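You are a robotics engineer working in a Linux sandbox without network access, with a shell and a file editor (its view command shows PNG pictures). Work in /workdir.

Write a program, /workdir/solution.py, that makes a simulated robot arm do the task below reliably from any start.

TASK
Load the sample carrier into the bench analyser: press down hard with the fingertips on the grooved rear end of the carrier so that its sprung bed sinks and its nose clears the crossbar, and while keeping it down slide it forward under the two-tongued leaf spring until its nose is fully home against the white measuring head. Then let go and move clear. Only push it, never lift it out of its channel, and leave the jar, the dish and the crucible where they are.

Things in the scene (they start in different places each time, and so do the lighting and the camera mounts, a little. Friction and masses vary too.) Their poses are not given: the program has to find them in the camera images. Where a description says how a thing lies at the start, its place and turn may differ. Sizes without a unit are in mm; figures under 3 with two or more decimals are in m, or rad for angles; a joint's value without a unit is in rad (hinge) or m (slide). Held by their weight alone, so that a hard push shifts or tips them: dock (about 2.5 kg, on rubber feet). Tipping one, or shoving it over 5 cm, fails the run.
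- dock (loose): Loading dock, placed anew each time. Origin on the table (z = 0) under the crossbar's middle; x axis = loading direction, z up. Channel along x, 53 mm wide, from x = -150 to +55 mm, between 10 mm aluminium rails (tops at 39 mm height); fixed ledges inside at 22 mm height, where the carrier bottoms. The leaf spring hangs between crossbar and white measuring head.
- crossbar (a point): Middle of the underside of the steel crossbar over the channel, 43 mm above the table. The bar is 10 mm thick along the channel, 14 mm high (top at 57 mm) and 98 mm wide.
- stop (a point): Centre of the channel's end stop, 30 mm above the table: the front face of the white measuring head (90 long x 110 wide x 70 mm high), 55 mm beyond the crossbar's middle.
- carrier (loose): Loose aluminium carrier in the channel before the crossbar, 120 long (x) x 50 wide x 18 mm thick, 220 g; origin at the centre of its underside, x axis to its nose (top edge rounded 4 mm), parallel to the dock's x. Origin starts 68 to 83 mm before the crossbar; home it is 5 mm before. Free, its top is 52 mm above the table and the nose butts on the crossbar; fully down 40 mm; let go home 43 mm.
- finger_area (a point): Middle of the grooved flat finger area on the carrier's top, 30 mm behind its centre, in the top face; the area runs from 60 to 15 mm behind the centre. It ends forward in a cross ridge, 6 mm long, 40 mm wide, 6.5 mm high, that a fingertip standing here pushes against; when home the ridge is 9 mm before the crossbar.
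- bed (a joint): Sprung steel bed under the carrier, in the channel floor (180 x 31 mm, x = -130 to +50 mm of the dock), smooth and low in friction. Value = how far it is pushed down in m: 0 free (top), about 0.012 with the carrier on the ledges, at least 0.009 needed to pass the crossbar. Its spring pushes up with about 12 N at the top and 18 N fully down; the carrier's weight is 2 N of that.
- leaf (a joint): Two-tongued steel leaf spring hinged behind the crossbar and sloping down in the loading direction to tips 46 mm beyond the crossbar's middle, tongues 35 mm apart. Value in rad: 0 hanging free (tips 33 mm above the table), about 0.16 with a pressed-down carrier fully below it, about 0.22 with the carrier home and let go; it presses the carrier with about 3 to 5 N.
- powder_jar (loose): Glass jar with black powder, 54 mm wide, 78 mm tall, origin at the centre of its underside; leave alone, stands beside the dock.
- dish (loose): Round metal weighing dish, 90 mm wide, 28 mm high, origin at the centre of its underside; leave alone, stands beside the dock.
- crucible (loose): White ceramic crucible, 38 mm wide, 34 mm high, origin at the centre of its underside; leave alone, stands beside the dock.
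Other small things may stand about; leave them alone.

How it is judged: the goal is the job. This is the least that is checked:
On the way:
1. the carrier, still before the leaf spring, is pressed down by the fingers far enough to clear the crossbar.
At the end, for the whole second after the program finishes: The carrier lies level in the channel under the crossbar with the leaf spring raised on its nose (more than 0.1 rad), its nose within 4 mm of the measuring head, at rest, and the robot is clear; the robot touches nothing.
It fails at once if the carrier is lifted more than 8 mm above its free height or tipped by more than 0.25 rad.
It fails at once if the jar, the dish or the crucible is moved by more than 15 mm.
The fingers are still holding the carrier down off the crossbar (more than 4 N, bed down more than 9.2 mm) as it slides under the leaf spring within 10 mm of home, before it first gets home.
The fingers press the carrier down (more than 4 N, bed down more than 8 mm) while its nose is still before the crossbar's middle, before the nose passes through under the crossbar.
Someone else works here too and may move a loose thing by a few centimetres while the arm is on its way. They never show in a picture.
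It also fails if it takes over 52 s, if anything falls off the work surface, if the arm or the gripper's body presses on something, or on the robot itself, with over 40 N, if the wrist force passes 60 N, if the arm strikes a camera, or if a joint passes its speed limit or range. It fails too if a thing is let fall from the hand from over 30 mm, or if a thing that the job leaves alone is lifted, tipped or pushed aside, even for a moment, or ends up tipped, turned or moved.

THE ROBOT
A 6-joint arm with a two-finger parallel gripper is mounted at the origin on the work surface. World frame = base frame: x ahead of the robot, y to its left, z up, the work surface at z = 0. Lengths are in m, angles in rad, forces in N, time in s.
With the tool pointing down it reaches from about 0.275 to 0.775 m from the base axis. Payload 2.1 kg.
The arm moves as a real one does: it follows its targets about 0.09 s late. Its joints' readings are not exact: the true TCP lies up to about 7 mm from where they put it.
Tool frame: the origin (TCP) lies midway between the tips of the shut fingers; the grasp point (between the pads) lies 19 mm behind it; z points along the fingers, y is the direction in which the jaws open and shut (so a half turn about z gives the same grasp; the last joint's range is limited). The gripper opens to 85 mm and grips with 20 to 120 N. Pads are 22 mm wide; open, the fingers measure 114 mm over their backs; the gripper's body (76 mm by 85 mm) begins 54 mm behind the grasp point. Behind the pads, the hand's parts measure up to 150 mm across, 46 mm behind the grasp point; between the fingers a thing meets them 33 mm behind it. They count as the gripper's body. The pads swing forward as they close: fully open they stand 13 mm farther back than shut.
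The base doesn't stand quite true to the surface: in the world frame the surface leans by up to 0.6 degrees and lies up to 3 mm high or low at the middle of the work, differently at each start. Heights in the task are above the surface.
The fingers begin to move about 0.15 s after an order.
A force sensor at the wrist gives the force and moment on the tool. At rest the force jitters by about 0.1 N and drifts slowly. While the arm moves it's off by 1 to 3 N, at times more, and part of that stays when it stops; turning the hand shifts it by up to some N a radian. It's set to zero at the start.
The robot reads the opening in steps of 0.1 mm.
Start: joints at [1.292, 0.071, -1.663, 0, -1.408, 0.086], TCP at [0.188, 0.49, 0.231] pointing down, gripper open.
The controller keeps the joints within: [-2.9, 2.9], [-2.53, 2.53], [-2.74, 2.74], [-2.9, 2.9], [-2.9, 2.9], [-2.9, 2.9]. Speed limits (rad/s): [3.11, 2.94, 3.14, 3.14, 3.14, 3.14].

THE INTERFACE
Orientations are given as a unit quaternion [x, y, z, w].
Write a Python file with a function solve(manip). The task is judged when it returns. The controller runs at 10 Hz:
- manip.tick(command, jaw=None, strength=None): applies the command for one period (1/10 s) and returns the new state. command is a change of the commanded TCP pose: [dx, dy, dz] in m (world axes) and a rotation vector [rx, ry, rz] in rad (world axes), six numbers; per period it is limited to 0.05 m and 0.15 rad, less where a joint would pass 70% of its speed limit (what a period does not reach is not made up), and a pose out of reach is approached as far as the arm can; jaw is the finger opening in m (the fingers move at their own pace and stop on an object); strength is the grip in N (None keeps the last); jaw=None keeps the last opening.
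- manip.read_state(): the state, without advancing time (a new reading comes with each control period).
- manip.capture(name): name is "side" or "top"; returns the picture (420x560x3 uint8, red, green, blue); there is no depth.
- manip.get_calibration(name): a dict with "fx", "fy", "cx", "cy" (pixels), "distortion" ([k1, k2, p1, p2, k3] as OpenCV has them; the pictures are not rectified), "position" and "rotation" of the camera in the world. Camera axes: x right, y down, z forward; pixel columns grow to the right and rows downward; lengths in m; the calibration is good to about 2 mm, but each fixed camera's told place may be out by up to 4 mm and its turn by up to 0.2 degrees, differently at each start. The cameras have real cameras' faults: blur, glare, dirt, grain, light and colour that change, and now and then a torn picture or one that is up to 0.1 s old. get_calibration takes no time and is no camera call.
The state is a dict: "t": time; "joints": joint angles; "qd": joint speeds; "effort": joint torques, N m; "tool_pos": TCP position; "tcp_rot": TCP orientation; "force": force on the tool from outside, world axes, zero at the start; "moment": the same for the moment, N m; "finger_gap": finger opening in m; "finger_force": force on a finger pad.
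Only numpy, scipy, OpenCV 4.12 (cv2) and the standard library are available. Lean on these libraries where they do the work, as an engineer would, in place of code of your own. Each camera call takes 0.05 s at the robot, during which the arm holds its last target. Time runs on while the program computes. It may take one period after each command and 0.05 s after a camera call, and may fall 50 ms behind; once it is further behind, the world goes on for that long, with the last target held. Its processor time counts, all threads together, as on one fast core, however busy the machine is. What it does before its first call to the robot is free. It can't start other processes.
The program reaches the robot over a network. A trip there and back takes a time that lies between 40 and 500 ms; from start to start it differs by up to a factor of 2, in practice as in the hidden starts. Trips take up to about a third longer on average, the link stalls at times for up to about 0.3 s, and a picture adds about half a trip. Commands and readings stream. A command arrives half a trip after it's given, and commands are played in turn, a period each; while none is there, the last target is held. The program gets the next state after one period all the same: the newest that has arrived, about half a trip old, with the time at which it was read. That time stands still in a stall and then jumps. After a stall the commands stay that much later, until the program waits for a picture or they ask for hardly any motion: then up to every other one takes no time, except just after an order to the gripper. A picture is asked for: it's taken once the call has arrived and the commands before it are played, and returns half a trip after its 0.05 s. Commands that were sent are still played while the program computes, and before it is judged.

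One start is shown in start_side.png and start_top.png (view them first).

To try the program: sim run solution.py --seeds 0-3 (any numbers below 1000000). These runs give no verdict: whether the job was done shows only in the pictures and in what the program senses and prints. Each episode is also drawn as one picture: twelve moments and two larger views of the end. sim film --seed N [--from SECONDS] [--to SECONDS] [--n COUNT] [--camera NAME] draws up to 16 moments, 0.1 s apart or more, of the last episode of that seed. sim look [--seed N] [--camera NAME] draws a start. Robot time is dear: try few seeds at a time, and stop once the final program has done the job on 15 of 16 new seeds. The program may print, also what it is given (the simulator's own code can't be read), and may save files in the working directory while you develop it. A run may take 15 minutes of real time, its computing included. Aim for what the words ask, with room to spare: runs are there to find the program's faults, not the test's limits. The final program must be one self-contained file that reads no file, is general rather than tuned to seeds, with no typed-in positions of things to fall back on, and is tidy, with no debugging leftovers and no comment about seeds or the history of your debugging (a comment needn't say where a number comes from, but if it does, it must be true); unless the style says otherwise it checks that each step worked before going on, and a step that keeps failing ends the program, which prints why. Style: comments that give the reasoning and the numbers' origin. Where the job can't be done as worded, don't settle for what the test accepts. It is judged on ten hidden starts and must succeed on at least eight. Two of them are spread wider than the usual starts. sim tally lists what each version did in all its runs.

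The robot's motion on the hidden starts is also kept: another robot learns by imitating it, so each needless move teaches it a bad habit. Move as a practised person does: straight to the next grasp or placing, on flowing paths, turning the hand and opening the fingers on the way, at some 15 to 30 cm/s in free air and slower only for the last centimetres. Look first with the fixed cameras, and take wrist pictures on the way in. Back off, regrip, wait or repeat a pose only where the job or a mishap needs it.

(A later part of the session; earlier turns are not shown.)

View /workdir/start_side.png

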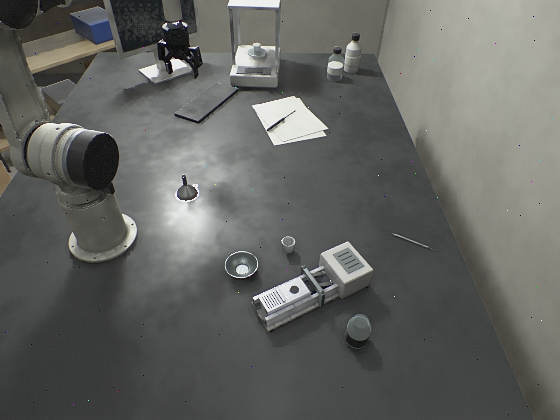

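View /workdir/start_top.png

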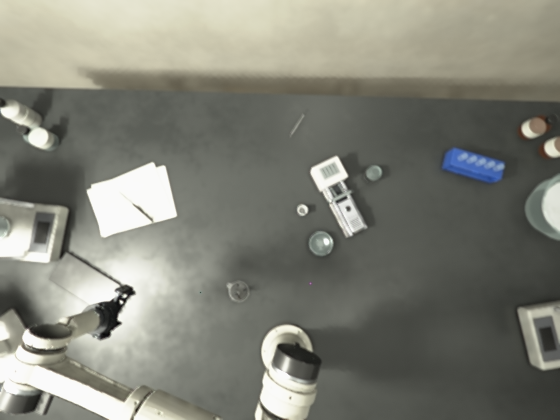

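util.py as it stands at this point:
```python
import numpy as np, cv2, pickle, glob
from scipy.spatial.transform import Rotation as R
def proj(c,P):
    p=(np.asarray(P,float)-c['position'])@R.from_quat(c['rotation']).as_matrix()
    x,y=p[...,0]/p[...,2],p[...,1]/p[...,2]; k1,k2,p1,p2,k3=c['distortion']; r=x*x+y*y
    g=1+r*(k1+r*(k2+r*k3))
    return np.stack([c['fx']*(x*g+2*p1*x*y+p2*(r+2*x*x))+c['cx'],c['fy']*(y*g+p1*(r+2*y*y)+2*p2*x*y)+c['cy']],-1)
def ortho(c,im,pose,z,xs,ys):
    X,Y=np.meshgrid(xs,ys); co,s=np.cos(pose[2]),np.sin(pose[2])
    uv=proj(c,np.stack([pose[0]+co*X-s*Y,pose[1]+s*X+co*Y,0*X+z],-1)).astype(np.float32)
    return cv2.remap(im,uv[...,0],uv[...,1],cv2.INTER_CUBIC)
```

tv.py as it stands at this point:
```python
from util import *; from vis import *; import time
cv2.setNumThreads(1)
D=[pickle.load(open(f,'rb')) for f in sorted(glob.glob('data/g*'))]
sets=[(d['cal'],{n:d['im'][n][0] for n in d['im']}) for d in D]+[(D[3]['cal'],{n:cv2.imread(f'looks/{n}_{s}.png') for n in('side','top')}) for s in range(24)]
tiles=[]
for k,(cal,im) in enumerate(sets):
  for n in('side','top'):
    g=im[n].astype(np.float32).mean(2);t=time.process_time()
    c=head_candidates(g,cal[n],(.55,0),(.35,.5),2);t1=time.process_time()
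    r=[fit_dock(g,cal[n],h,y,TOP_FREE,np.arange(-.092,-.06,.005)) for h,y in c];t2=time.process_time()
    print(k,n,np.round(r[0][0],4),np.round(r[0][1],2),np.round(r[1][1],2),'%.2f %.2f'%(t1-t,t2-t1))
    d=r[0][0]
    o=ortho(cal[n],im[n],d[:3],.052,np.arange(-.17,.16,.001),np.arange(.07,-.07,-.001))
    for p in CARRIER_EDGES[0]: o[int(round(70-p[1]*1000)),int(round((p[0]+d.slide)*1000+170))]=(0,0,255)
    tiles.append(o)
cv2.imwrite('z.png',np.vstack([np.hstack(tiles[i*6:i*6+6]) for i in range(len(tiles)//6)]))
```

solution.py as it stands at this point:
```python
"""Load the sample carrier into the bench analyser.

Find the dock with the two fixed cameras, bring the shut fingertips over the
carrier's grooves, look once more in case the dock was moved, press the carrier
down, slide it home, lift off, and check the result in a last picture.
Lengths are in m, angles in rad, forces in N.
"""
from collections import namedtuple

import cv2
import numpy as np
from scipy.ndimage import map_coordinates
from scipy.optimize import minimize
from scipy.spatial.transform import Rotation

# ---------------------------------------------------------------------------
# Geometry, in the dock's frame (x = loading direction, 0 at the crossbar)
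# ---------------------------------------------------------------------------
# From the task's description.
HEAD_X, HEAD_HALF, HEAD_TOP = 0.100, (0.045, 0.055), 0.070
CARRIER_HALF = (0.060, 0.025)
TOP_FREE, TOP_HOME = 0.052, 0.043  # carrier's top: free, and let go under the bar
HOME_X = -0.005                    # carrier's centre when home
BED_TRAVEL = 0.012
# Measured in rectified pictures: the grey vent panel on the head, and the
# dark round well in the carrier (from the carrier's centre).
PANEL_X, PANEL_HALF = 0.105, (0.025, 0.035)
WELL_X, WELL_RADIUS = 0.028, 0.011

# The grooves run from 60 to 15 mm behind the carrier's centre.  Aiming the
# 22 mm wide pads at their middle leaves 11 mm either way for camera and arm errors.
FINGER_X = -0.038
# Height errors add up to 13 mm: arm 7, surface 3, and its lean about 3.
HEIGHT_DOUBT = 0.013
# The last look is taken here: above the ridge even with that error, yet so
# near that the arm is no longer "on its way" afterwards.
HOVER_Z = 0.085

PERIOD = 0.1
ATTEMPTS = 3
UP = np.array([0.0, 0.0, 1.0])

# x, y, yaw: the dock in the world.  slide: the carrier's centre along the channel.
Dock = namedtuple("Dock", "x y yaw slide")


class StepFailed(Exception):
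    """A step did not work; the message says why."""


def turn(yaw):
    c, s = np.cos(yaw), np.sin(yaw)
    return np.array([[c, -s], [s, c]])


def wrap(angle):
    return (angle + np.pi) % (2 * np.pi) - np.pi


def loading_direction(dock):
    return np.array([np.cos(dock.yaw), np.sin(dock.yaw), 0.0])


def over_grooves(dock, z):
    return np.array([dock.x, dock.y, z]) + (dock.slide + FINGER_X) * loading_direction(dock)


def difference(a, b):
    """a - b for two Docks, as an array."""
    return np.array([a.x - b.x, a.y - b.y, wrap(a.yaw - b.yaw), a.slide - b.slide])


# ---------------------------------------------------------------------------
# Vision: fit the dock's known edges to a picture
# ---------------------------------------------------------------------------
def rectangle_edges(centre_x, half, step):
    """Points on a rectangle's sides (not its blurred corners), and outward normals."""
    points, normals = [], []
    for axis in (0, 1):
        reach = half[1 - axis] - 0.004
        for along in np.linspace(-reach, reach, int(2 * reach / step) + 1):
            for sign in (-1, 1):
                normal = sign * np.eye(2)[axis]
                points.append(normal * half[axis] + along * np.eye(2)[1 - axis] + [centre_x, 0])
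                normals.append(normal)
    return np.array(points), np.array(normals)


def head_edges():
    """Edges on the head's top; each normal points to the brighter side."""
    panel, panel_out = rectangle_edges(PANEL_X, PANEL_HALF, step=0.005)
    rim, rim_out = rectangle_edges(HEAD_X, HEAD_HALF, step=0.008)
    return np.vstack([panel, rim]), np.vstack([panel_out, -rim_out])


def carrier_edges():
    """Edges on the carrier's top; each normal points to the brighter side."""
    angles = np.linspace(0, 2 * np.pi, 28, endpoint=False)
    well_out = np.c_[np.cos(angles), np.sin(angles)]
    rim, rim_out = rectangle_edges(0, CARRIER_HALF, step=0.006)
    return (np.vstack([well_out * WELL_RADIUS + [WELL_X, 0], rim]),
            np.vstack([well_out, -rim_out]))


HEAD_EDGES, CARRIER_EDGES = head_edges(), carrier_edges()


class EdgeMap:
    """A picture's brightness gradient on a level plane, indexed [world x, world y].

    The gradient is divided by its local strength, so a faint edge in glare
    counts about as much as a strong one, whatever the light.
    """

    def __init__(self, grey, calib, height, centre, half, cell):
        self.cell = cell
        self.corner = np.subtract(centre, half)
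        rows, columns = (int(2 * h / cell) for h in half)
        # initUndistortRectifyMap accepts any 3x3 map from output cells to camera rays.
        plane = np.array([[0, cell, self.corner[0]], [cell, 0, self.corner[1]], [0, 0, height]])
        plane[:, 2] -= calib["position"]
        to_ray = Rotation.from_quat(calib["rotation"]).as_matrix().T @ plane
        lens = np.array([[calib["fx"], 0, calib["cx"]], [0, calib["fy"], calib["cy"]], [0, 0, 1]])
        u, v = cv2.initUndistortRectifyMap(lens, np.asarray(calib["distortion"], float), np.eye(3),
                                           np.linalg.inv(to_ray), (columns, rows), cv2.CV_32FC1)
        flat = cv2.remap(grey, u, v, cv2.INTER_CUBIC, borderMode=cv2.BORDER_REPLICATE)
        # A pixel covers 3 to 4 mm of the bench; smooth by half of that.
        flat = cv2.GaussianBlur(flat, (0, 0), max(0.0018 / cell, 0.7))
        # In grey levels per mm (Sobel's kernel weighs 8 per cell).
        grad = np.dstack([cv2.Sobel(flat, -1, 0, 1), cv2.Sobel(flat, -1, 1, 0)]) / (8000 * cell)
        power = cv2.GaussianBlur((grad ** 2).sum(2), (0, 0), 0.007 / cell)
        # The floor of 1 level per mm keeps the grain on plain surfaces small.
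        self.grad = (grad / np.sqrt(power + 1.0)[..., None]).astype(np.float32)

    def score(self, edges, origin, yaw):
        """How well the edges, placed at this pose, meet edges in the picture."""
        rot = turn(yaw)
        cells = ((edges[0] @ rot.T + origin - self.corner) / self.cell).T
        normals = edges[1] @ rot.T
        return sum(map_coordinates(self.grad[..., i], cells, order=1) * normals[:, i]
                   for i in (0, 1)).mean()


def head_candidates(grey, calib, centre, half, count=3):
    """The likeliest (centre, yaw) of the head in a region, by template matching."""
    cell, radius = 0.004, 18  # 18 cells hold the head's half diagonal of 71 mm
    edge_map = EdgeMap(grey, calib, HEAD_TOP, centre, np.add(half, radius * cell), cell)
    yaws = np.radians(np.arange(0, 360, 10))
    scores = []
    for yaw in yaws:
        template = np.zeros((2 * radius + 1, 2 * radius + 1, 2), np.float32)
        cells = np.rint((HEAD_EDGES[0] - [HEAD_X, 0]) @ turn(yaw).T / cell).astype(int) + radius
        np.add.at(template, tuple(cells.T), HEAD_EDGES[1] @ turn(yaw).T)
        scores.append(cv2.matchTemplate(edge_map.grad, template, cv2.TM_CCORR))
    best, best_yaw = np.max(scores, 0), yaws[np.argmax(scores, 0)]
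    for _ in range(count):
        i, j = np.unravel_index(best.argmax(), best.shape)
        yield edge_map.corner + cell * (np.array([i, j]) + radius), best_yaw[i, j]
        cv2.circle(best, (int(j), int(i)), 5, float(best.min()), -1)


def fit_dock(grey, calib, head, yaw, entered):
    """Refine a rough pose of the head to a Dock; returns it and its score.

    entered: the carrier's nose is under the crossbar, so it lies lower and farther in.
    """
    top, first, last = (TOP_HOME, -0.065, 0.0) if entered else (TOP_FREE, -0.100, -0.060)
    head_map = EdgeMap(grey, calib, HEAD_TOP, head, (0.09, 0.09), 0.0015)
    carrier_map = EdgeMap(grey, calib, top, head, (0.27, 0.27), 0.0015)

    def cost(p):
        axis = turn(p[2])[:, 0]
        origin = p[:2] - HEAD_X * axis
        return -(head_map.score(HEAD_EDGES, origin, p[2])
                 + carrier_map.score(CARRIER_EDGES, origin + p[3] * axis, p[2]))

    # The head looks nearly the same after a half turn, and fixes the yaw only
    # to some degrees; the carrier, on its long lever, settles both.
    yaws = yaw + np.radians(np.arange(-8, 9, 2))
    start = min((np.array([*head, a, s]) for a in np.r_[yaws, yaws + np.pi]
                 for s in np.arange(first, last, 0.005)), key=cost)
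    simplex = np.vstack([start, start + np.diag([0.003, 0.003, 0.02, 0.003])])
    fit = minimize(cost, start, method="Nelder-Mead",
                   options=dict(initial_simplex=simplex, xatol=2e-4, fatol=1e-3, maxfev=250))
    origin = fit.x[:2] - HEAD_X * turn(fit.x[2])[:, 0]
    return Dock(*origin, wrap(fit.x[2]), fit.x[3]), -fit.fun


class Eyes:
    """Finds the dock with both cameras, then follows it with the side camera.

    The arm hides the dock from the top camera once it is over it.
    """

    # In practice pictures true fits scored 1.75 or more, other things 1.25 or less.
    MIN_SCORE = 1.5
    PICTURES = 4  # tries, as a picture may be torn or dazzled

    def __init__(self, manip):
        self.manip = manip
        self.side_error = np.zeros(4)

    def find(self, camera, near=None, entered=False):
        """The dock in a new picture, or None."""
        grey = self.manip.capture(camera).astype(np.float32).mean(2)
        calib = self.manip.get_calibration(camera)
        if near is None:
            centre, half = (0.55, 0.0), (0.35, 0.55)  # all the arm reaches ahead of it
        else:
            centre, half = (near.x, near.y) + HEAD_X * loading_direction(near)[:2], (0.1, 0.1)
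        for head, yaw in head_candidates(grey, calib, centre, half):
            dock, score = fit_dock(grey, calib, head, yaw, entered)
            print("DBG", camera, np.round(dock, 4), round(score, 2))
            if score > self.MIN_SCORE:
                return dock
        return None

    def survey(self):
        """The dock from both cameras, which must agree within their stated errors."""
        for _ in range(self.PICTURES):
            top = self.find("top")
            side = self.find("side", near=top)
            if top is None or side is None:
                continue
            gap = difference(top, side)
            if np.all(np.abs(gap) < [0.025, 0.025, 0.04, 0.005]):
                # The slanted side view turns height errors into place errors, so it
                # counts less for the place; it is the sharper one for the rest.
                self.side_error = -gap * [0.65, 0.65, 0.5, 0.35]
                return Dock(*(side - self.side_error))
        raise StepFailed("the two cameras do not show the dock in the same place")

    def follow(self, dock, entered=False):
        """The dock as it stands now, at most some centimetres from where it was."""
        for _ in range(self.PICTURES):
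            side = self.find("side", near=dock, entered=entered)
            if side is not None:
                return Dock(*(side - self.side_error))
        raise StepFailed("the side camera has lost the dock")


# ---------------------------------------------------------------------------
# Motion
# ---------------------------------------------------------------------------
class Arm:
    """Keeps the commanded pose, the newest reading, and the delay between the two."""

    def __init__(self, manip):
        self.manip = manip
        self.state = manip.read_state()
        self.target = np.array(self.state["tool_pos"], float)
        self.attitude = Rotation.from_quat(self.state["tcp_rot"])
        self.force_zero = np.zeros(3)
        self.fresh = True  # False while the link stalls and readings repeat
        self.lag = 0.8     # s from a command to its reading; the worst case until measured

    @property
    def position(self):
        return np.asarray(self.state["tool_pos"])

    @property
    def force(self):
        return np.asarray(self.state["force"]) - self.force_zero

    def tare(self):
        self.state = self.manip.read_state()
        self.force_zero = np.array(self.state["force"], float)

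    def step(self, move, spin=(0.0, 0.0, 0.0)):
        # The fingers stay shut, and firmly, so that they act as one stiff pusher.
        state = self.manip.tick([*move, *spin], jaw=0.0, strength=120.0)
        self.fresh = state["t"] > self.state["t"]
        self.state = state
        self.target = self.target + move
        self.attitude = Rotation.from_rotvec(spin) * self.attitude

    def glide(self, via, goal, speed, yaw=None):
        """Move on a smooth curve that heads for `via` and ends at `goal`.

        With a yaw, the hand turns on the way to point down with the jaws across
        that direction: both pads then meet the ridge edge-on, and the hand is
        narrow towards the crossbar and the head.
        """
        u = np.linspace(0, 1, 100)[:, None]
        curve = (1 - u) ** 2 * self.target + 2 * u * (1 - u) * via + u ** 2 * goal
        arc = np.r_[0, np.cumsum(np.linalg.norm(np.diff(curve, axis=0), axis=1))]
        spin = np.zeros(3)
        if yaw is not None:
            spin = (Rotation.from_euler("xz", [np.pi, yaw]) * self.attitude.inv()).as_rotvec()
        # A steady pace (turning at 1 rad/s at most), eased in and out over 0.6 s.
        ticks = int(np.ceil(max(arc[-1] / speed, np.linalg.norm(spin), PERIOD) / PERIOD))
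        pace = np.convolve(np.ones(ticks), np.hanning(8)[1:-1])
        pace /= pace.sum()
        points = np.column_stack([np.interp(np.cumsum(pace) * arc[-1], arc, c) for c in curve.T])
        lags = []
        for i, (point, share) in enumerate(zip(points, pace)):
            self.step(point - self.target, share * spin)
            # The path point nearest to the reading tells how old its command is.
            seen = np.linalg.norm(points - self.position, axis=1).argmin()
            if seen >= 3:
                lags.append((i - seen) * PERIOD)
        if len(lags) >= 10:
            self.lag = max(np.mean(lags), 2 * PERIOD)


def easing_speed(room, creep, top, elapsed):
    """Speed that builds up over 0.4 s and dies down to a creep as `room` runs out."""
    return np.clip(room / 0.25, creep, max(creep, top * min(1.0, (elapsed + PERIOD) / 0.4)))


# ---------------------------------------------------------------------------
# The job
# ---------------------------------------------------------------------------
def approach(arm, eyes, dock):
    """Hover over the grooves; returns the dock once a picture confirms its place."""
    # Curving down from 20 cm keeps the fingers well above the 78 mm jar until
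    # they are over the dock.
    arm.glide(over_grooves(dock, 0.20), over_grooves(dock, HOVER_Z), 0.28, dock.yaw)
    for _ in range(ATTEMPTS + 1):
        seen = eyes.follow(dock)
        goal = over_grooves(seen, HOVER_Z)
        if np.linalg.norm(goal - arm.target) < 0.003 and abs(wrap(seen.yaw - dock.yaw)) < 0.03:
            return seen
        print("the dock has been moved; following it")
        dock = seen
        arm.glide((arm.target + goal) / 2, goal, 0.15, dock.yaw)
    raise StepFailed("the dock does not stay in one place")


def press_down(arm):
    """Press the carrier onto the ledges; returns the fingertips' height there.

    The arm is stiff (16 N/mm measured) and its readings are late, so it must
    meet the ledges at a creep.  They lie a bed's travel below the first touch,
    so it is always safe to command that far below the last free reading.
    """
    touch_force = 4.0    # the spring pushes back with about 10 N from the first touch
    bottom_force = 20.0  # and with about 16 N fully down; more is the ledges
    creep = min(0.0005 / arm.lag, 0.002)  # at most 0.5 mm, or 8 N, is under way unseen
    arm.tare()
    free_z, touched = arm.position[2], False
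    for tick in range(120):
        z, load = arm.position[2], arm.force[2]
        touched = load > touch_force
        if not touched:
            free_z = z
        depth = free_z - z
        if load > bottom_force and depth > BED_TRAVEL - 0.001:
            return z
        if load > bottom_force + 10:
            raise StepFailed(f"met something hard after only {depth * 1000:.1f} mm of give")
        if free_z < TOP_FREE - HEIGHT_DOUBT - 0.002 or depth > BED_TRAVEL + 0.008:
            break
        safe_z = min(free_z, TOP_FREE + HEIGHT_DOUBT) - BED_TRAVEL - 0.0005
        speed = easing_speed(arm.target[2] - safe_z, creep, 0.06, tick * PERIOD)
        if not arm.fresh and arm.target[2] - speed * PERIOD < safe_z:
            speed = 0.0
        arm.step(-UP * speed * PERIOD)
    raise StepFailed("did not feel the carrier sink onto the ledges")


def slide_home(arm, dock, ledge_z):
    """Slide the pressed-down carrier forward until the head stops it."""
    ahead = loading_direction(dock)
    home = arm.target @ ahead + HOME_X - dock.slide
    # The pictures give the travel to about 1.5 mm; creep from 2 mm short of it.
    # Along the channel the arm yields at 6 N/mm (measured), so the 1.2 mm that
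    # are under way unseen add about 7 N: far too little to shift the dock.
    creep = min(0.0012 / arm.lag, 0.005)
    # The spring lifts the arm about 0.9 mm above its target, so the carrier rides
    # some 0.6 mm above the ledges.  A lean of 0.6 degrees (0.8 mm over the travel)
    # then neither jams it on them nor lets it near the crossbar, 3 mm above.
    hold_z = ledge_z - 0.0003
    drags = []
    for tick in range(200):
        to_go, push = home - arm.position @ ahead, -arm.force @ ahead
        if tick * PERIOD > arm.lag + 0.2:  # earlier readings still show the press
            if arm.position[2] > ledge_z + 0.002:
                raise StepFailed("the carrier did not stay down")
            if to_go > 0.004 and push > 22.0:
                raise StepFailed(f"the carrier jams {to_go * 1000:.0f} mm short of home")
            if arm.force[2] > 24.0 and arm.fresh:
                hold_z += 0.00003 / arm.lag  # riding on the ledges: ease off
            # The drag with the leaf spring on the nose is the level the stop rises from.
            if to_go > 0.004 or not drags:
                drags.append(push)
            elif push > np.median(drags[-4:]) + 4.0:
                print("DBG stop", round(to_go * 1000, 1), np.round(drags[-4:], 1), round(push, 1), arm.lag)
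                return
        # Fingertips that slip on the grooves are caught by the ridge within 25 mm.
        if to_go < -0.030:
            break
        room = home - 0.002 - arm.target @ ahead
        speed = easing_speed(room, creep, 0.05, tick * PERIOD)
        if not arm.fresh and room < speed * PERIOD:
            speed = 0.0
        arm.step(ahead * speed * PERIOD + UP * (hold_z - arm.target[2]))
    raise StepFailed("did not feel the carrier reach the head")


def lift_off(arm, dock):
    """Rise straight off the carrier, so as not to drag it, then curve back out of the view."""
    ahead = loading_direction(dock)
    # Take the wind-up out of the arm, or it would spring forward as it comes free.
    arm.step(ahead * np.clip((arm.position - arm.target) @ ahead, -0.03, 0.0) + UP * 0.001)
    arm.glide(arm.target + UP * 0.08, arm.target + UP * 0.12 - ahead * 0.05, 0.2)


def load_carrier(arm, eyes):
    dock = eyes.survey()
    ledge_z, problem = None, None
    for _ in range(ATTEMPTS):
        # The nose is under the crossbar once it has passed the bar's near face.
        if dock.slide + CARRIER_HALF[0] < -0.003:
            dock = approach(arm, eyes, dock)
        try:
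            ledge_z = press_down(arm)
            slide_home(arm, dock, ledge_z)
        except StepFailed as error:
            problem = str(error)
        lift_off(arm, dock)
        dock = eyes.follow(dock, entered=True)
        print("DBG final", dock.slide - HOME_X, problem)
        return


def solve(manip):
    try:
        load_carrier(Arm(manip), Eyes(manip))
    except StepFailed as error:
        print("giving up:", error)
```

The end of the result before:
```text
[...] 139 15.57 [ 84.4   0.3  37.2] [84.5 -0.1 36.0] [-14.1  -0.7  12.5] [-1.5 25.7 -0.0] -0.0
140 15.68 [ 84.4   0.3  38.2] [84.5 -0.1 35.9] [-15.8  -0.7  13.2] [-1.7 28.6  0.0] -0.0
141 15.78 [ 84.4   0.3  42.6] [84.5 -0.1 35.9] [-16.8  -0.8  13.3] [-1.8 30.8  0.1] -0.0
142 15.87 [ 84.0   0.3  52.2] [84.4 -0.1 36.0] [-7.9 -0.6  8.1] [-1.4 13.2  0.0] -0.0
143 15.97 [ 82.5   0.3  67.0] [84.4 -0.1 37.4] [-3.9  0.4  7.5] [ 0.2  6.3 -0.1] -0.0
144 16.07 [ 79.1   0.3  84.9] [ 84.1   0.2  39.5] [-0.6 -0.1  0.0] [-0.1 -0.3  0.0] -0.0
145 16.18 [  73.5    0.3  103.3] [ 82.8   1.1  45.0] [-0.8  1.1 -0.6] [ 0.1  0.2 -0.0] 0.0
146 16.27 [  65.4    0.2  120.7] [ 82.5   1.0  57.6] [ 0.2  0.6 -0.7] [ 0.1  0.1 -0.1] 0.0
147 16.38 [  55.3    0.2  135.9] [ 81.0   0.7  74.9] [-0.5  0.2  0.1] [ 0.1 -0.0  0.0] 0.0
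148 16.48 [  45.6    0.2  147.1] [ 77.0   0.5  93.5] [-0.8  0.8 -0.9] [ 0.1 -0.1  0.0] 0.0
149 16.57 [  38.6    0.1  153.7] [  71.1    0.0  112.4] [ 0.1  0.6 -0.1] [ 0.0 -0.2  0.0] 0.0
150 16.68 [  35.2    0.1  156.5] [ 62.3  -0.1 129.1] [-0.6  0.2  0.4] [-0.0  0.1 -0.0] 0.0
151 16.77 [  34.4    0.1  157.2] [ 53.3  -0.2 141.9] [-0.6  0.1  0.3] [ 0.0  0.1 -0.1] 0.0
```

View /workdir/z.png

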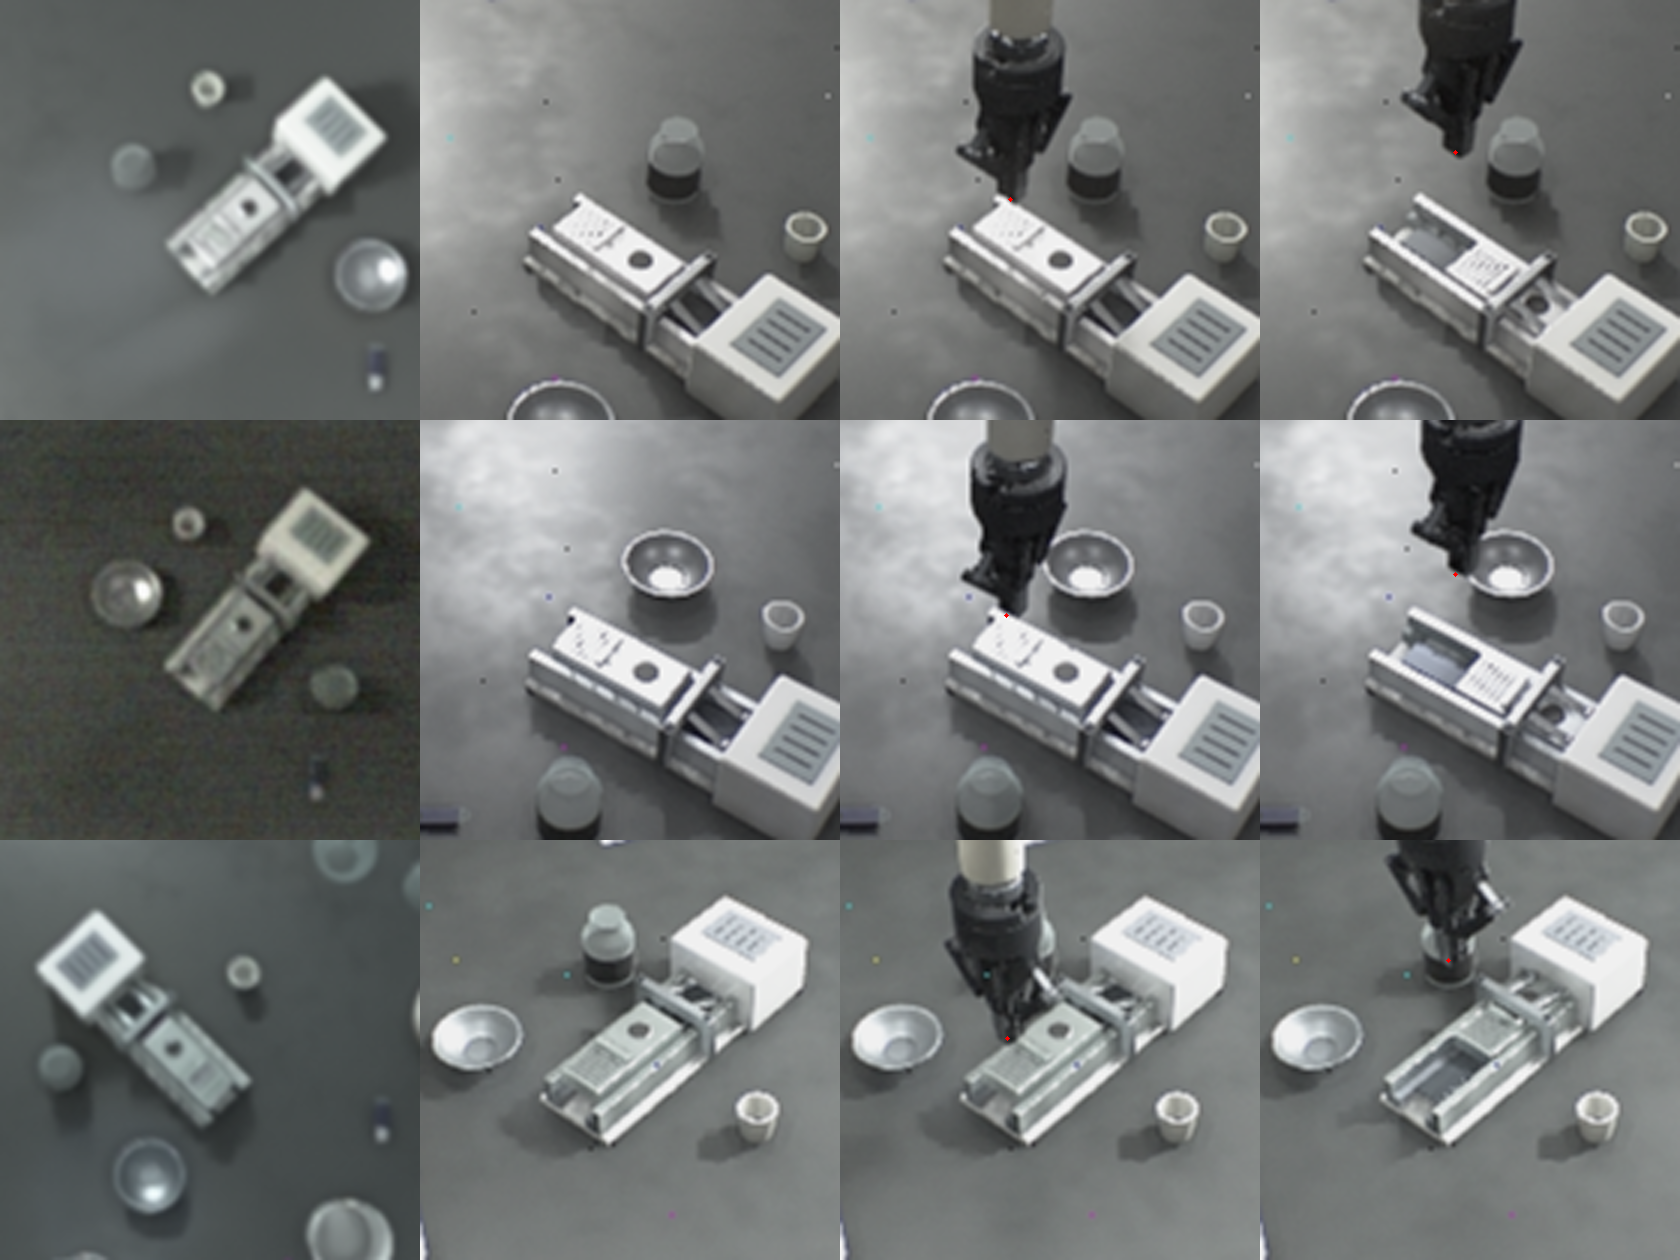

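```bash
cd /workdir; python - <<'E'
s=open('solution.py').read()
def rep(a,b):
    global s
    assert s.count(a)==1,a
    s=s.replace(a,b)
rep('''TOP_FREE, TOP_HOME = 0.052, 0.043  # carrier's top: free, and let go under the bar
HOME_X = -0.005                    # carrier's centre when home
BED_TRAVEL = 0.012
''','''# The carrier's top: free, held by the crossbar, and down on the ledges.
TOP_FREE, TOP_HELD, TOP_DOWN = 0.052, 0.043, 0.040
# The carrier's centre: with the nose 2 mm under the crossbar, and home.
ENTERED_X, HOME_X = -0.063, -0.005
''')
rep('''def loading_direction(dock):''','''def carrier_top(slide):
    """Height of the carrier's top when the fingers are off it."""
    return TOP_HELD if slide > ENTERED_X else TOP_FREE


def loading_direction(dock):''')
a=s.index('def fit_dock'); b=s.index('    # The head looks nearly')
s=s[:a]+'''def fit_dock(grey, calib, head, yaw):
    """Refine a rough pose of the head to a Dock; returns it and its score."""
    head_map = EdgeMap(grey, calib, HEAD_TOP, head, (0.09, 0.09), 0.0015)
    carrier_maps = {top: EdgeMap(grey, calib, top, head, (0.27, 0.27), 0.0015)
                    for top in (TOP_FREE, TOP_HELD)}

    def cost(p):
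        axis = turn(p[2])[:, 0]
        origin = p[:2] - HEAD_X * axis
        return -(head_map.score(HEAD_EDGES, origin, p[2])
                 + carrier_maps[carrier_top(p[3])].score(CARRIER_EDGES, origin + p[3] * axis, p[2]))

'''+s[b:]
rep('np.arange(first, last, 0.005)','np.arange(-0.100, 0.0, 0.005)')
rep('near=None, entered=False','near=None'); rep('head, yaw, entered)','head, yaw)')
rep('def follow(self, dock, entered=False)','def follow(self, dock)'); rep(', entered=entered','')
a=s.index('def approach'); 
s=s[:a]+'''def approach(arm, dock):
    """Swing over to hover above the grooves, turning the hand on the way."""
    # Curving down from 20 cm keeps the fingers well above the 78 mm jar until
    # they are over the dock.
    via = over_grooves(dock, min(arm.target[2], 0.20))
    arm.glide(via, over_grooves(dock, HOVER_Z), 0.28, dock.yaw)


def confirm_place(arm, eyes, dock):
    """Returns the dock once a picture shows its grooves under the hovering fingers."""
    for _ in range(ATTEMPTS + 1):
        seen = eyes.follow(dock)
        goal = over_grooves(seen, HOVER_Z)
        if np.linalg.norm(goal - arm.target) < 0.003 and abs(wrap(seen.yaw - dock.yaw)) < 0.03:
            return seen
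        print("the dock has been moved; following it")
        dock = seen
        arm.glide((arm.target + goal) / 2, goal, 0.15, dock.yaw)
    raise StepFailed("the dock does not stay in one place")


def press_down(arm, dock):
    """Press the carrier onto the ledges; returns the fingertips' height there.

    The arm is stiff (16 N/mm measured) and its readings are late, so it must
    meet the ledges at a creep.  They lie the bed's give below the first touch,
    so it is always safe to command that far below the last free reading.
    """
    top = carrier_top(dock.slide)
    give = top - TOP_DOWN
    touch_force = 4.0    # the spring pushes back with about 10 N from the first touch
    bottom_force = 20.0  # and with about 16 N fully down; more than that is the ledges
    sag = 0.001          # which holds the arm this far above its target
    creep = min(0.0006 / arm.lag, 0.002)  # 0.6 mm, or 10 N, at most is under way unseen
    pace = min(0.015 / arm.lag, 0.06)     # slow enough for the readings to keep up
    arm.tare()
    if arm.state["finger_gap"] > 0.003:
        raise StepFailed("the fingers did not shut")
    free_z = arm.position[2]
    for tick in range(150):
        z, load = arm.position[2], arm.force[2]
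        if load < touch_force:
            free_z = z
        depth = free_z - z
        if load > bottom_force and depth > give - 0.001:
            return z
        if load > bottom_force + 10:
            raise StepFailed(f"met something hard after only {depth * 1000:.1f} mm of give")
        # The readings are some mm apart, so the depth may look that much too great.
        if free_z < top - HEIGHT_DOUBT - 0.002 or depth > give + 0.012:
            break
        room = arm.target[2] - (min(free_z, top + HEIGHT_DOUBT) - give - sag)
        arm.step(-UP * easing_stride(arm, room, creep, pace, tick))
    raise StepFailed("did not feel the carrier sink onto the ledges")


def slide_home(arm, dock, ledge_z):
    """Slide the pressed-down carrier forward until the head stops it.

    The pictures give the carrier's travel to about 1.5 mm.  The hand's may be
    up to 25 mm longer: against the leaf spring the fingertips tend to slip along
    the grooves until the ridge catches them.  So the end is found by feel.
    """
    ahead = loading_direction(dock)
    home = arm.target @ ahead + HOME_X - dock.slide
    # Along the channel the arm yields at about 5 N/mm (measured), so 2.2 mm under
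    # way unseen add 11 N: too little to shift 2.5 kg on rubber feet.
    creep = min(0.0022 / arm.lag, 0.009)
    # With the arm's sag the carrier then rides about half a millimetre above the
    # ledges.  A lean of 0.6 degrees (0.8 mm over the travel) neither jams it on
    # them nor lets it near the crossbar, which it would meet 3 mm above them.
    hold_z = ledge_z - 0.0003
    drags = []
    for tick in range(200):
        to_go, push = home - arm.position @ ahead, -arm.force @ ahead
        if arm.fresh and tick * PERIOD > arm.lag + 0.2:  # earlier readings show the press
            if arm.position[2] > ledge_z + 0.002:
                raise StepFailed("the carrier did not stay down")
            if arm.force[2] > 24.0:  # dragging hard on the ledges: ease off slowly
                hold_z += 0.0003 * PERIOD / arm.lag
            if to_go > 0.004 or not drags:
                if push > 22.0:  # three times the usual drag
                    raise StepFailed(f"the carrier jams {to_go * 1000:.0f} mm short of home")
                drags.append(push)
            # The last drags include the leaf spring's; 4 N more is beyond the noise.
            elif push > np.median(drags[-4:]) + 4.0:
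                print("DBG stop", round(to_go * 1000, 1), np.round(drags[-4:], 1), round(push, 1), arm.lag)
                return
        if to_go < -0.030:
            break
        stride = easing_stride(arm, home - arm.target @ ahead, creep, 0.05, tick)
        arm.step(ahead * stride + UP * (hold_z - arm.target[2]))
    raise StepFailed("did not feel the carrier reach the head")


def lift_off(arm, dock):
    """Rise straight off the carrier, so as not to drag it, then curve back out of the view."""
    ahead = loading_direction(dock)
    # Take the wind-up out of the arm, or it would spring forward as it comes free.
    arm.step(ahead * np.clip((arm.position - arm.target) @ ahead, -0.03, 0.0) + UP * 0.001)
    arm.glide(arm.target + UP * 0.08, arm.target + UP * 0.12 - ahead * 0.05, 0.2)


def load_carrier(arm, eyes):
    dock = eyes.survey()
    for attempt in range(ATTEMPTS):
        approach(arm, dock)
        try:
            if attempt == 0:  # later attempts start from a close, fresh look
                dock = confirm_place(arm, eyes, dock)
            slide_home(arm, dock, press_down(arm, dock))
        except StepFailed as error:
            print("backing off:", error)
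        lift_off(arm, dock)
        dock = eyes.follow(dock)
        gap = HOME_X - dock.slide
        # 4 mm are allowed; the rest is left for the picture's error.
        if gap < 0.003:
            print(f"carrier is home (gap seen: {gap * 1000:.1f} mm)")
            return
        print(f"carrier is {gap * 1000:.0f} mm short of home")
    raise StepFailed(f"the carrier is not home after {ATTEMPTS} attempts")


def solve(manip):
    try:
        load_carrier(Arm(manip), Eyes(manip))
    except StepFailed as error:
        print("giving up:", error)
'''
a=s.index('def easing_speed'); b=s.index('# -----',a)
s=s[:a]+'''def easing_stride(arm, room, creep, pace, tick):
    """One period's travel towards something to be found by feel.

    The speed builds up to `pace` over 0.4 s and dies down to `creep` as the
    `room` known to be free runs out.  Beyond that room the arm only moves
    while readings keep arriving.
    """
    speed = max(creep, min(room / 0.25, pace * min(1.0, (tick + 1) * PERIOD / 0.4)))
    return speed * PERIOD if arm.fresh or room > speed * PERIOD else 0.0


'''+s[b:]
open('solution.py','w').write(s)
E
(for s in $(seq 24 79); do for c in side top; do p=$(sim look --seed $s --camera $c | awk '{print $2}'); mv $p looks/${c}_$s.png; done; done)
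cat > tv.py <<'E'
from util import *; from solution import *; import time
cal=pickle.load(open(sorted(glob.glob('data/g*'))[3],'rb'))['cal']
out=[]
for s in range(80):
  row=[]
  for n in('side','top'):
    g=cv2.imread(f'looks/{n}_{s}.png').astype(np.float32).mean(2)
    r=[fit_dock(g,cal[n],h,y) for h,y in head_candidates(g,cal[n],(.55,0),(.35,.55))]
    row+=[*r[0][0],r[0][1],max([q[1] for q in r[1:] if np.abs(difference(q[0],r[0][0])).max()>.01]+[0])]
  out.append(row)
o=np.array(out);np.set_printoptions(precision=3,suppress=True,linewidth=200)
print(o.min(0),o.max(0),sep='\n')
for i in np.argsort(np.minimum(o[:,4],o[:,10]))[:8]: print(i,o[i])
for f in sorted(glob.glob('logs/*')):
    d=pickle.load(open(f,'rb'));n,i,im=d['ims'][-1];g=im.astype(np.float32).mean(2);t=time.process_time()
    print([np.r_[fit_dock(g,d['cal'][n],h,y)] for h,y in head_candidates(g,d['cal'][n],(.55,0),(.35,.55),1)],time.process_time()-t)
E
python tv.py
```

```text
[ 0.474 -0.247 -0.841 -0.088  0.848  0.665  0.492 -0.237 -1.424 -0.09   1.041  0.813]
[ 0.767  0.252  2.954 -0.001  3.393  2.362  0.673  0.279  0.845 -0.033  2.841  1.829]
74 [ 0.767 -0.228  2.954 -0.039  0.848  1.476  0.635  0.011  0.297 -0.08   2.652  1.779]
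54 [ 0.622 -0.078  0.087 -0.082  3.324  2.011  0.626  0.035 -1.424 -0.033  1.041  1.554]
71 [ 0.587  0.083  0.198 -0.077  1.187  0.929  0.568  0.103  0.257 -0.084  2.707  1.617]
18 [ 0.474  0.181 -0.673 -0.067  2.656  0.999  0.5    0.17  -0.718 -0.071  1.751  1.006]
56 [ 0.559 -0.208  0.382 -0.074  2.952  2.153  0.581 -0.175  0.41  -0.082  1.892  1.005]
14 [ 0.557 -0.07   0.574 -0.001  1.977  2.362  0.633 -0.017  0.607 -0.078  2.684  0.934]
19 [ 0.62   0.179 -0.778 -0.071  2.159  0.86   0.576  0.251 -0.731 -0.08   2.591  1.565]
78 [ 0.623  0.141  0.582 -0.077  2.175  1.096  0.653  0.151  0.591 -0.085  2.362  1.62 ]
[array([ 0.559, -0.05 ,  0.143, -0.006,  2.379])] 0.4071484340000069
[array([ 0.646, -0.069, -0.833, -0.007,  2.489])] 0.3966287110000053
[array([ 0.651, -0.126, -0.698, -0.006,  2.343])] 0.4323055600000032
[array([ 0.547,  0.103,  0.742, -0.075,  1.874])] 0.4041277940000043
```

```bash
cd /workdir; python -c "
import cv2,numpy as np
L=['side_74','top_54','side_71','side_14','top_18','top_56']
ims=[cv2.resize(cv2.imread(f'looks/{n}.png')[90:350,180:460],None,fx=2.3,fy=2.3,interpolation=cv2.INTER_CUBIC) for n in L]
cv2.imwrite('z.png',np.vstack([np.hstack(ims[:3]),np.hstack(ims[3:])]))"
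```

View /workdir/z.png

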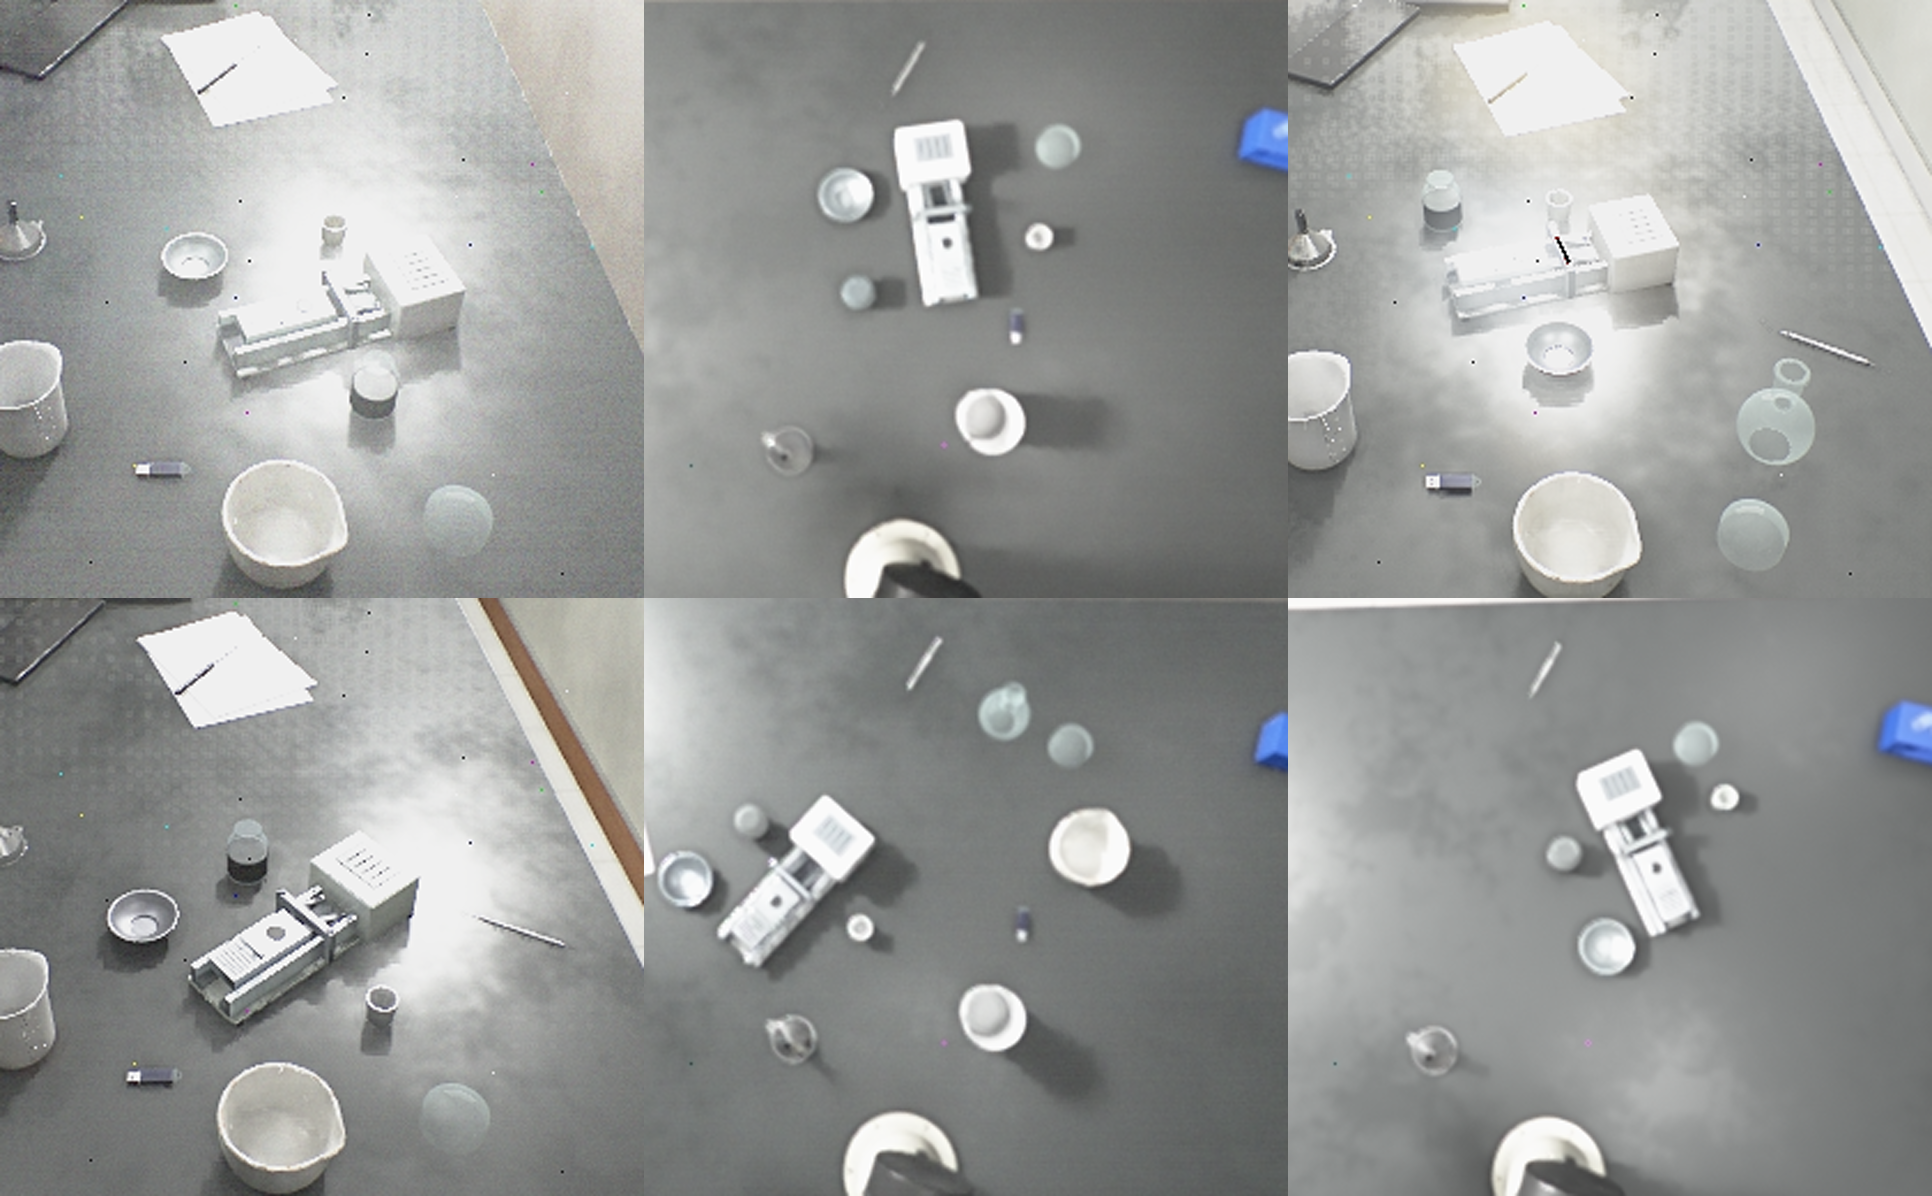

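```bash
cd /workdir; python - <<'E'
s=open('solution.py').read()
def rep(a,b):
    global s
    assert s.count(a)==1,a
    s=s.replace(a,b)
a=s.index('def head_candidates'); b=s.index('# ------',a)
s=s[:a]+'''def head_candidates(grey, calib, centre, half, yaws, count):
    """The likeliest (centre, yaw) of the head in a region, by template matching."""
    cell, radius = 0.004, 18  # 18 cells hold the head's half diagonal of 71 mm
    edge_map = EdgeMap(grey, calib, HEAD_TOP, centre, np.add(half, radius * cell), cell)
    scores = []
    for yaw in yaws:
        template = np.zeros((2 * radius + 1, 2 * radius + 1, 2), np.float32)
        cells = np.rint((HEAD_EDGES[0] - [HEAD_X, 0]) @ turn(yaw).T / cell).astype(int) + radius
        np.add.at(template, tuple(cells.T), HEAD_EDGES[1] @ turn(yaw).T)
        scores.append(cv2.matchTemplate(edge_map.grad, template, cv2.TM_CCORR))
    scores = np.array(scores)
    for _ in range(count):
        k, i, j = np.unravel_index(scores.argmax(), scores.shape)
        yield edge_map.corner + cell * (np.array([i, j]) + radius), yaws[k]
        # Strike out only like poses: the nearly square head also fits a quarter or
        # half turn off, and it takes the carrier to tell these apart.
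        alike = np.abs(wrap(yaws - yaws[k])) < 0.45
        scores[alike, max(i - 3, 0):i + 4, max(j - 3, 0):j + 4] = -np.inf


def fit_dock(grey, calib, head, yaw, slides, carrier_hidden):
    """Refine a rough pose of the head to a Dock; returns its score and it.

    slides: the least and the greatest value the carrier's slide can have.
    """
    head_map = EdgeMap(grey, calib, HEAD_TOP, head, (0.09, 0.09), 0.0015)
    behind = head - 0.15 * turn(yaw)[:, 0]
    carrier_maps = {top: EdgeMap(grey, calib, top, behind, (0.15, 0.15), 0.0015)
                    for top in map(carrier_top, slides)}

    def cost(p):
        axis, slide = turn(p[2])[:, 0], np.clip(p[3], *slides)
        origin = p[:2] - HEAD_X * axis
        head_score = head_map.score(HEAD_EDGES, origin, p[2])
        if carrier_hidden:
            return -2 * head_score  # doubled, to be on the scale of the sum below
        carrier_map = carrier_maps[carrier_top(slide)]
        return -head_score - carrier_map.score(CARRIER_EDGES, origin + slide * axis, p[2])

    start = min((np.array([*head, a, s]) for a in yaw + np.radians(np.arange(-10, 11, 2))
                 for s in np.linspace(*slides, 9)), key=cost)
    simplex = np.vstack([start, start + np.diag([0.003, 0.003, 0.02, -0.003])])
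    fit = minimize(cost, start, method="Nelder-Mead",
                   options=dict(initial_simplex=simplex, xatol=2e-4, fatol=1e-3, maxfev=250))
    origin = fit.x[:2] - HEAD_X * turn(fit.x[2])[:, 0]
    return -fit.fun, Dock(*origin, wrap(fit.x[2]), np.clip(fit.x[3], *slides))


def find_dock(grey, calib, near, slides, carrier_hidden=False):
    """The best (score, Dock) in a picture: close to `near`, or anywhere if that is None."""
    if near is None:
        # All that the arm reaches ahead of it, at any turn.
        region = (0.55, 0.0), (0.35, 0.55), np.radians(np.arange(0, 360, 10)), 6
    else:
        head = np.array([near.x, near.y]) + HEAD_X * loading_direction(near)[:2]
        region = head, (0.1, 0.1), near.yaw + np.radians(np.arange(-40, 41, 10)), 2
    return max(fit_dock(grey, calib, head, yaw, slides, carrier_hidden)
               for head, yaw in head_candidates(grey, calib, *region))


class Eyes:
    """Finds the dock with the fixed cameras, and finds it again when asked."""

    # In practice pictures a clear view of the dock scores over 1.7, other things under 1.3.
    MIN_SCORE = 1.5
    PICTURES = 3  # tries, as a picture may be torn

    def __init__(self, manip):
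        self.manip = manip
        self.errors = {}  # for each camera that sees the dock: its view minus the best estimate

    def look(self, camera, near, slides, carrier_hidden=False):
        grey = self.manip.capture(camera).astype(np.float32).mean(2)
        calib = self.manip.get_calibration(camera)
        score, dock = find_dock(grey, calib, near, slides, carrier_hidden)
        print("DBG", camera, np.round(dock, 4), round(score, 2))
        return score, dock if score > self.MIN_SCORE else None

    def survey(self):
        """The dock, as two pictures agree on it: one of each camera, if both can see it."""
        before = None
        for _ in range(self.PICTURES + 1):
            top_score, top = self.look("top", None, START_SLIDES)
            side_score, side = self.look("side", top, START_SLIDES)
            if top and side and agree(top, side):
                # The slanted side view turns height errors into place errors, so it
                # counts less for the place; it is the sharper one for the rest.
                gap = difference(top, side)
                side_error = -gap * [0.65, 0.65, 0.5, 0.35]
                self.errors = {"side": side_error, "top": side_error + gap}
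                return Dock(*(side - side_error))
            # Glare can wash the dock out of one camera's view.
            camera, dock = ("top", top) if top_score > side_score else ("side", side)
            if dock and before and agree(dock, before):
                print(f"only the {camera} camera shows the dock clearly")
                self.errors = {camera: np.zeros(4)}
                return dock
            before = dock
        raise StepFailed("cannot find the dock in the pictures")

    def find_again(self, camera, dock, slides, carrier_hidden=False):
        """The dock as it stands now, some centimetres at most from where it was; or None."""
        if camera in self.errors:
            for _ in range(self.PICTURES):
                _, seen = self.look(camera, dock, slides, carrier_hidden)
                if seen:
                    seen = Dock(*(seen - self.errors[camera]))
                    return seen._replace(slide=dock.slide) if carrier_hidden else seen
        return None


'''+s[b:]
rep('''ENTERED_X, HOME_X = -0.063, -0.005
''','''ENTERED_X, HOME_X = -0.063, -0.005
# It starts between -83 and -68 mm; it is looked for well beyond that.
START_SLIDES = (-0.100, -0.064)
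''')
rep('''

# ---------------------------------------------------------------------------
# Vision''','''

def agree(a, b):
    """Whether two views of the dock differ by no more than two cameras' errors can."""
    return np.all(np.abs(difference(a, b)) < [0.025, 0.025, 0.04, 0.005])


# ---------------------------------------------------------------------------
# Vision''')
rep('''        seen = eyes.follow(dock)
''','''        # From above, the arm now hides the carrier but not the head.
        seen = (eyes.find_again("side", dock, START_SLIDES)
                or eyes.find_again("top", dock, START_SLIDES, carrier_hidden=True))
        if seen is None:
            raise StepFailed("lost sight of the dock")
''')
rep('''< 0.003 and abs''','''< 0.004 and abs''')
a=s.index('def load_carrier'); b=s.index('def solve')
s=s[:a]+'''def load_carrier(arm, eyes):
    dock = eyes.survey()
    for attempt in range(ATTEMPTS):
        approach(arm, dock)
        felt_home = False
        try:
            if attempt == 0:  # later attempts start from a close, fresh look
                dock = confirm_place(arm, eyes, dock)
            slide_home(arm, dock, press_down(arm, dock))
            felt_home = True
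        except StepFailed as error:
            print("backing off:", error)
        # The carrier has come as far as the hand, less any slip.  Knowing this keeps
        # the empty channel from being taken for it in the next picture.
        travel = (arm.position - over_grooves(dock, 0.0)) @ loading_direction(dock)
        slides = np.minimum(dock.slide + travel + np.array([-MAX_SLIP, 0.005]),
                            [HOME_X - 0.010, HOME_X + 0.003])
        lift_off(arm, dock)
        seen = eyes.find_again("side", dock, slides)
        if seen is None and felt_home:
            print("carrier is home (felt against the head; no clear picture to confirm it)")
            return
        dock = seen or look_from_aside(arm, eyes, dock, slides)
        gap = HOME_X - dock.slide
        if gap < 0.003:  # 4 mm are allowed; the rest is left for the picture's error
            print(f"carrier is home (gap seen: {gap * 1000:.1f} mm)")
            return
        print(f"carrier is {gap * 1000:.0f} mm short of home")
    raise StepFailed(f"the carrier is not home after {ATTEMPTS} attempts")


'''+s[b:]
rep('''def load_carrier''','''def look_from_aside(arm, eyes, dock, slides):
    """After a mishap with no clear side view: take the arm out of the top camera's way."""
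    # Half a radian round the base, to the side of the dock away from the side camera.
    goal = np.r_[turn(0.5) @ arm.target[:2], 0.20]
    arm.glide(np.r_[arm.target[:2], 0.20], goal, 0.28)
    seen = eyes.find_again("top", dock, slides) or eyes.find_again("side", dock, slides)
    if seen is None:
        raise StepFailed("neither camera shows the dock any more")
    return seen


def load_carrier''')
rep('''# Height errors add''','''# So the pads can slip at most this far before the ridge catches them.
MAX_SLIP = 0.025
# Height errors add''')
rep('to_go < -0.030','to_go < -MAX_SLIP - 0.005')
rep('''The hand's may be
    up to 25 mm longer: against the leaf spring the fingertips tend to slip along
    the grooves until the ridge catches them.  So the end is found by feel.''','''The hand's may be
    longer: against the leaf spring the fingertips tend to slip along the
    grooves until the ridge catches them.  So the end is found by feel.''')
open('solution.py','w').write(s)
E
cat > tv.py <<'E'
from util import *; from solution import *; import time
cal=pickle.load(open(sorted(glob.glob('data/g*'))[3],'rb'))['cal']
out=[]
for s in range(80):
  row=[]
  for n in('side','top'):
    g=cv2.imread(f'looks/{n}_{s}.png').astype(np.float32).mean(2);t=time.process_time()
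    sc,d=find_dock(g,cal[n],None,START_SLIDES);t=time.process_time()-t
    # same picture with the dock painted out: best false score
    g2=g.copy();P=np.array([[x,y,z] for x in(-.16,.15) for y in(-.06,.06) for z in(0,.07)]);P[:,:2]=P[:,:2]@turn(d.yaw).T+d[:2]
    m=np.zeros(g.shape,np.uint8);cv2.fillConvexPoly(m,cv2.convexHull(proj(cal[n],P).astype(np.int32)),1);g2=cv2.inpaint(g.astype(np.uint8),m,3,cv2.INPAINT_TELEA).astype(np.float32)
    row+=[*d,sc,find_dock(g2,cal[n],None,START_SLIDES)[0]]
  out.append(row)
o=np.array(out);np.set_printoptions(precision=3,suppress=True,linewidth=200)
print(t,o.min(0),o.max(0),np.abs(o[:,:4]-o[:,6:10]).max(0),sep='\n')
for i in np.argsort(np.minimum(o[:,4],o[:,10]))[:8]: print(i,o[i])
print(np.argsort(o[:,8])[[0,1,-2,-1]],np.argsort(o[:,7])[[0,1,-2,-1]])
d=pickle.load(open(sorted(glob.glob('logs/*'))[0],'rb'));n,i,im=d['ims'][3];print(n,find_dock(im.astype(np.float32).mean(2),d['cal'][n],Dock(.56,-.04,.1,-.08),START_SLIDES,True))
E
python tv.py
```

```text
0.5858044430000007
[ 0.474 -0.247 -0.841 -0.088  1.185  0.596  0.492 -0.237 -0.81  -0.09   1.557  0.611]
[ 0.702  0.252  0.845 -0.066  3.389  0.965  0.672  0.279  0.846 -0.071  2.843  0.964]
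[0.054 0.073 0.115 0.01 ]
71 [ 0.587  0.083  0.198 -0.077  1.185  0.879  0.569  0.103  0.257 -0.084  2.705  0.649]
74 [ 0.661 -0.007  0.259 -0.072  1.482  0.818  0.635  0.011  0.297 -0.08   2.65   0.834]
54 [ 0.622 -0.078  0.087 -0.082  3.329  0.803  0.637 -0.077  0.137 -0.09   1.557  0.782]
18 [ 0.474  0.181 -0.673 -0.068  2.654  0.698  0.5    0.17  -0.719 -0.071  1.751  0.729]
56 [ 0.559 -0.208  0.382 -0.074  2.951  0.709  0.581 -0.175  0.409 -0.082  1.893  0.664]
19 [ 0.62   0.179 -0.779 -0.071  2.16   0.679  0.576  0.251 -0.732 -0.08   2.591  0.824]
78 [ 0.623  0.141  0.582 -0.077  2.176  0.802  0.653  0.151  0.591 -0.085  2.362  0.808]
65 [ 0.563 -0.011 -0.475 -0.069  3.034  0.742  0.57  -0.019 -0.467 -0.075  2.222  0.853]
[52  0 73 44] [75 25 19 12]
top (np.float64(2.608846295814929), Dock(x=np.float64(0.5598539530778972), y=np.float64(-0.04587477793297989), yaw=np.float64(0.13754382165735768), slide=np.float64(-0.1)))
```

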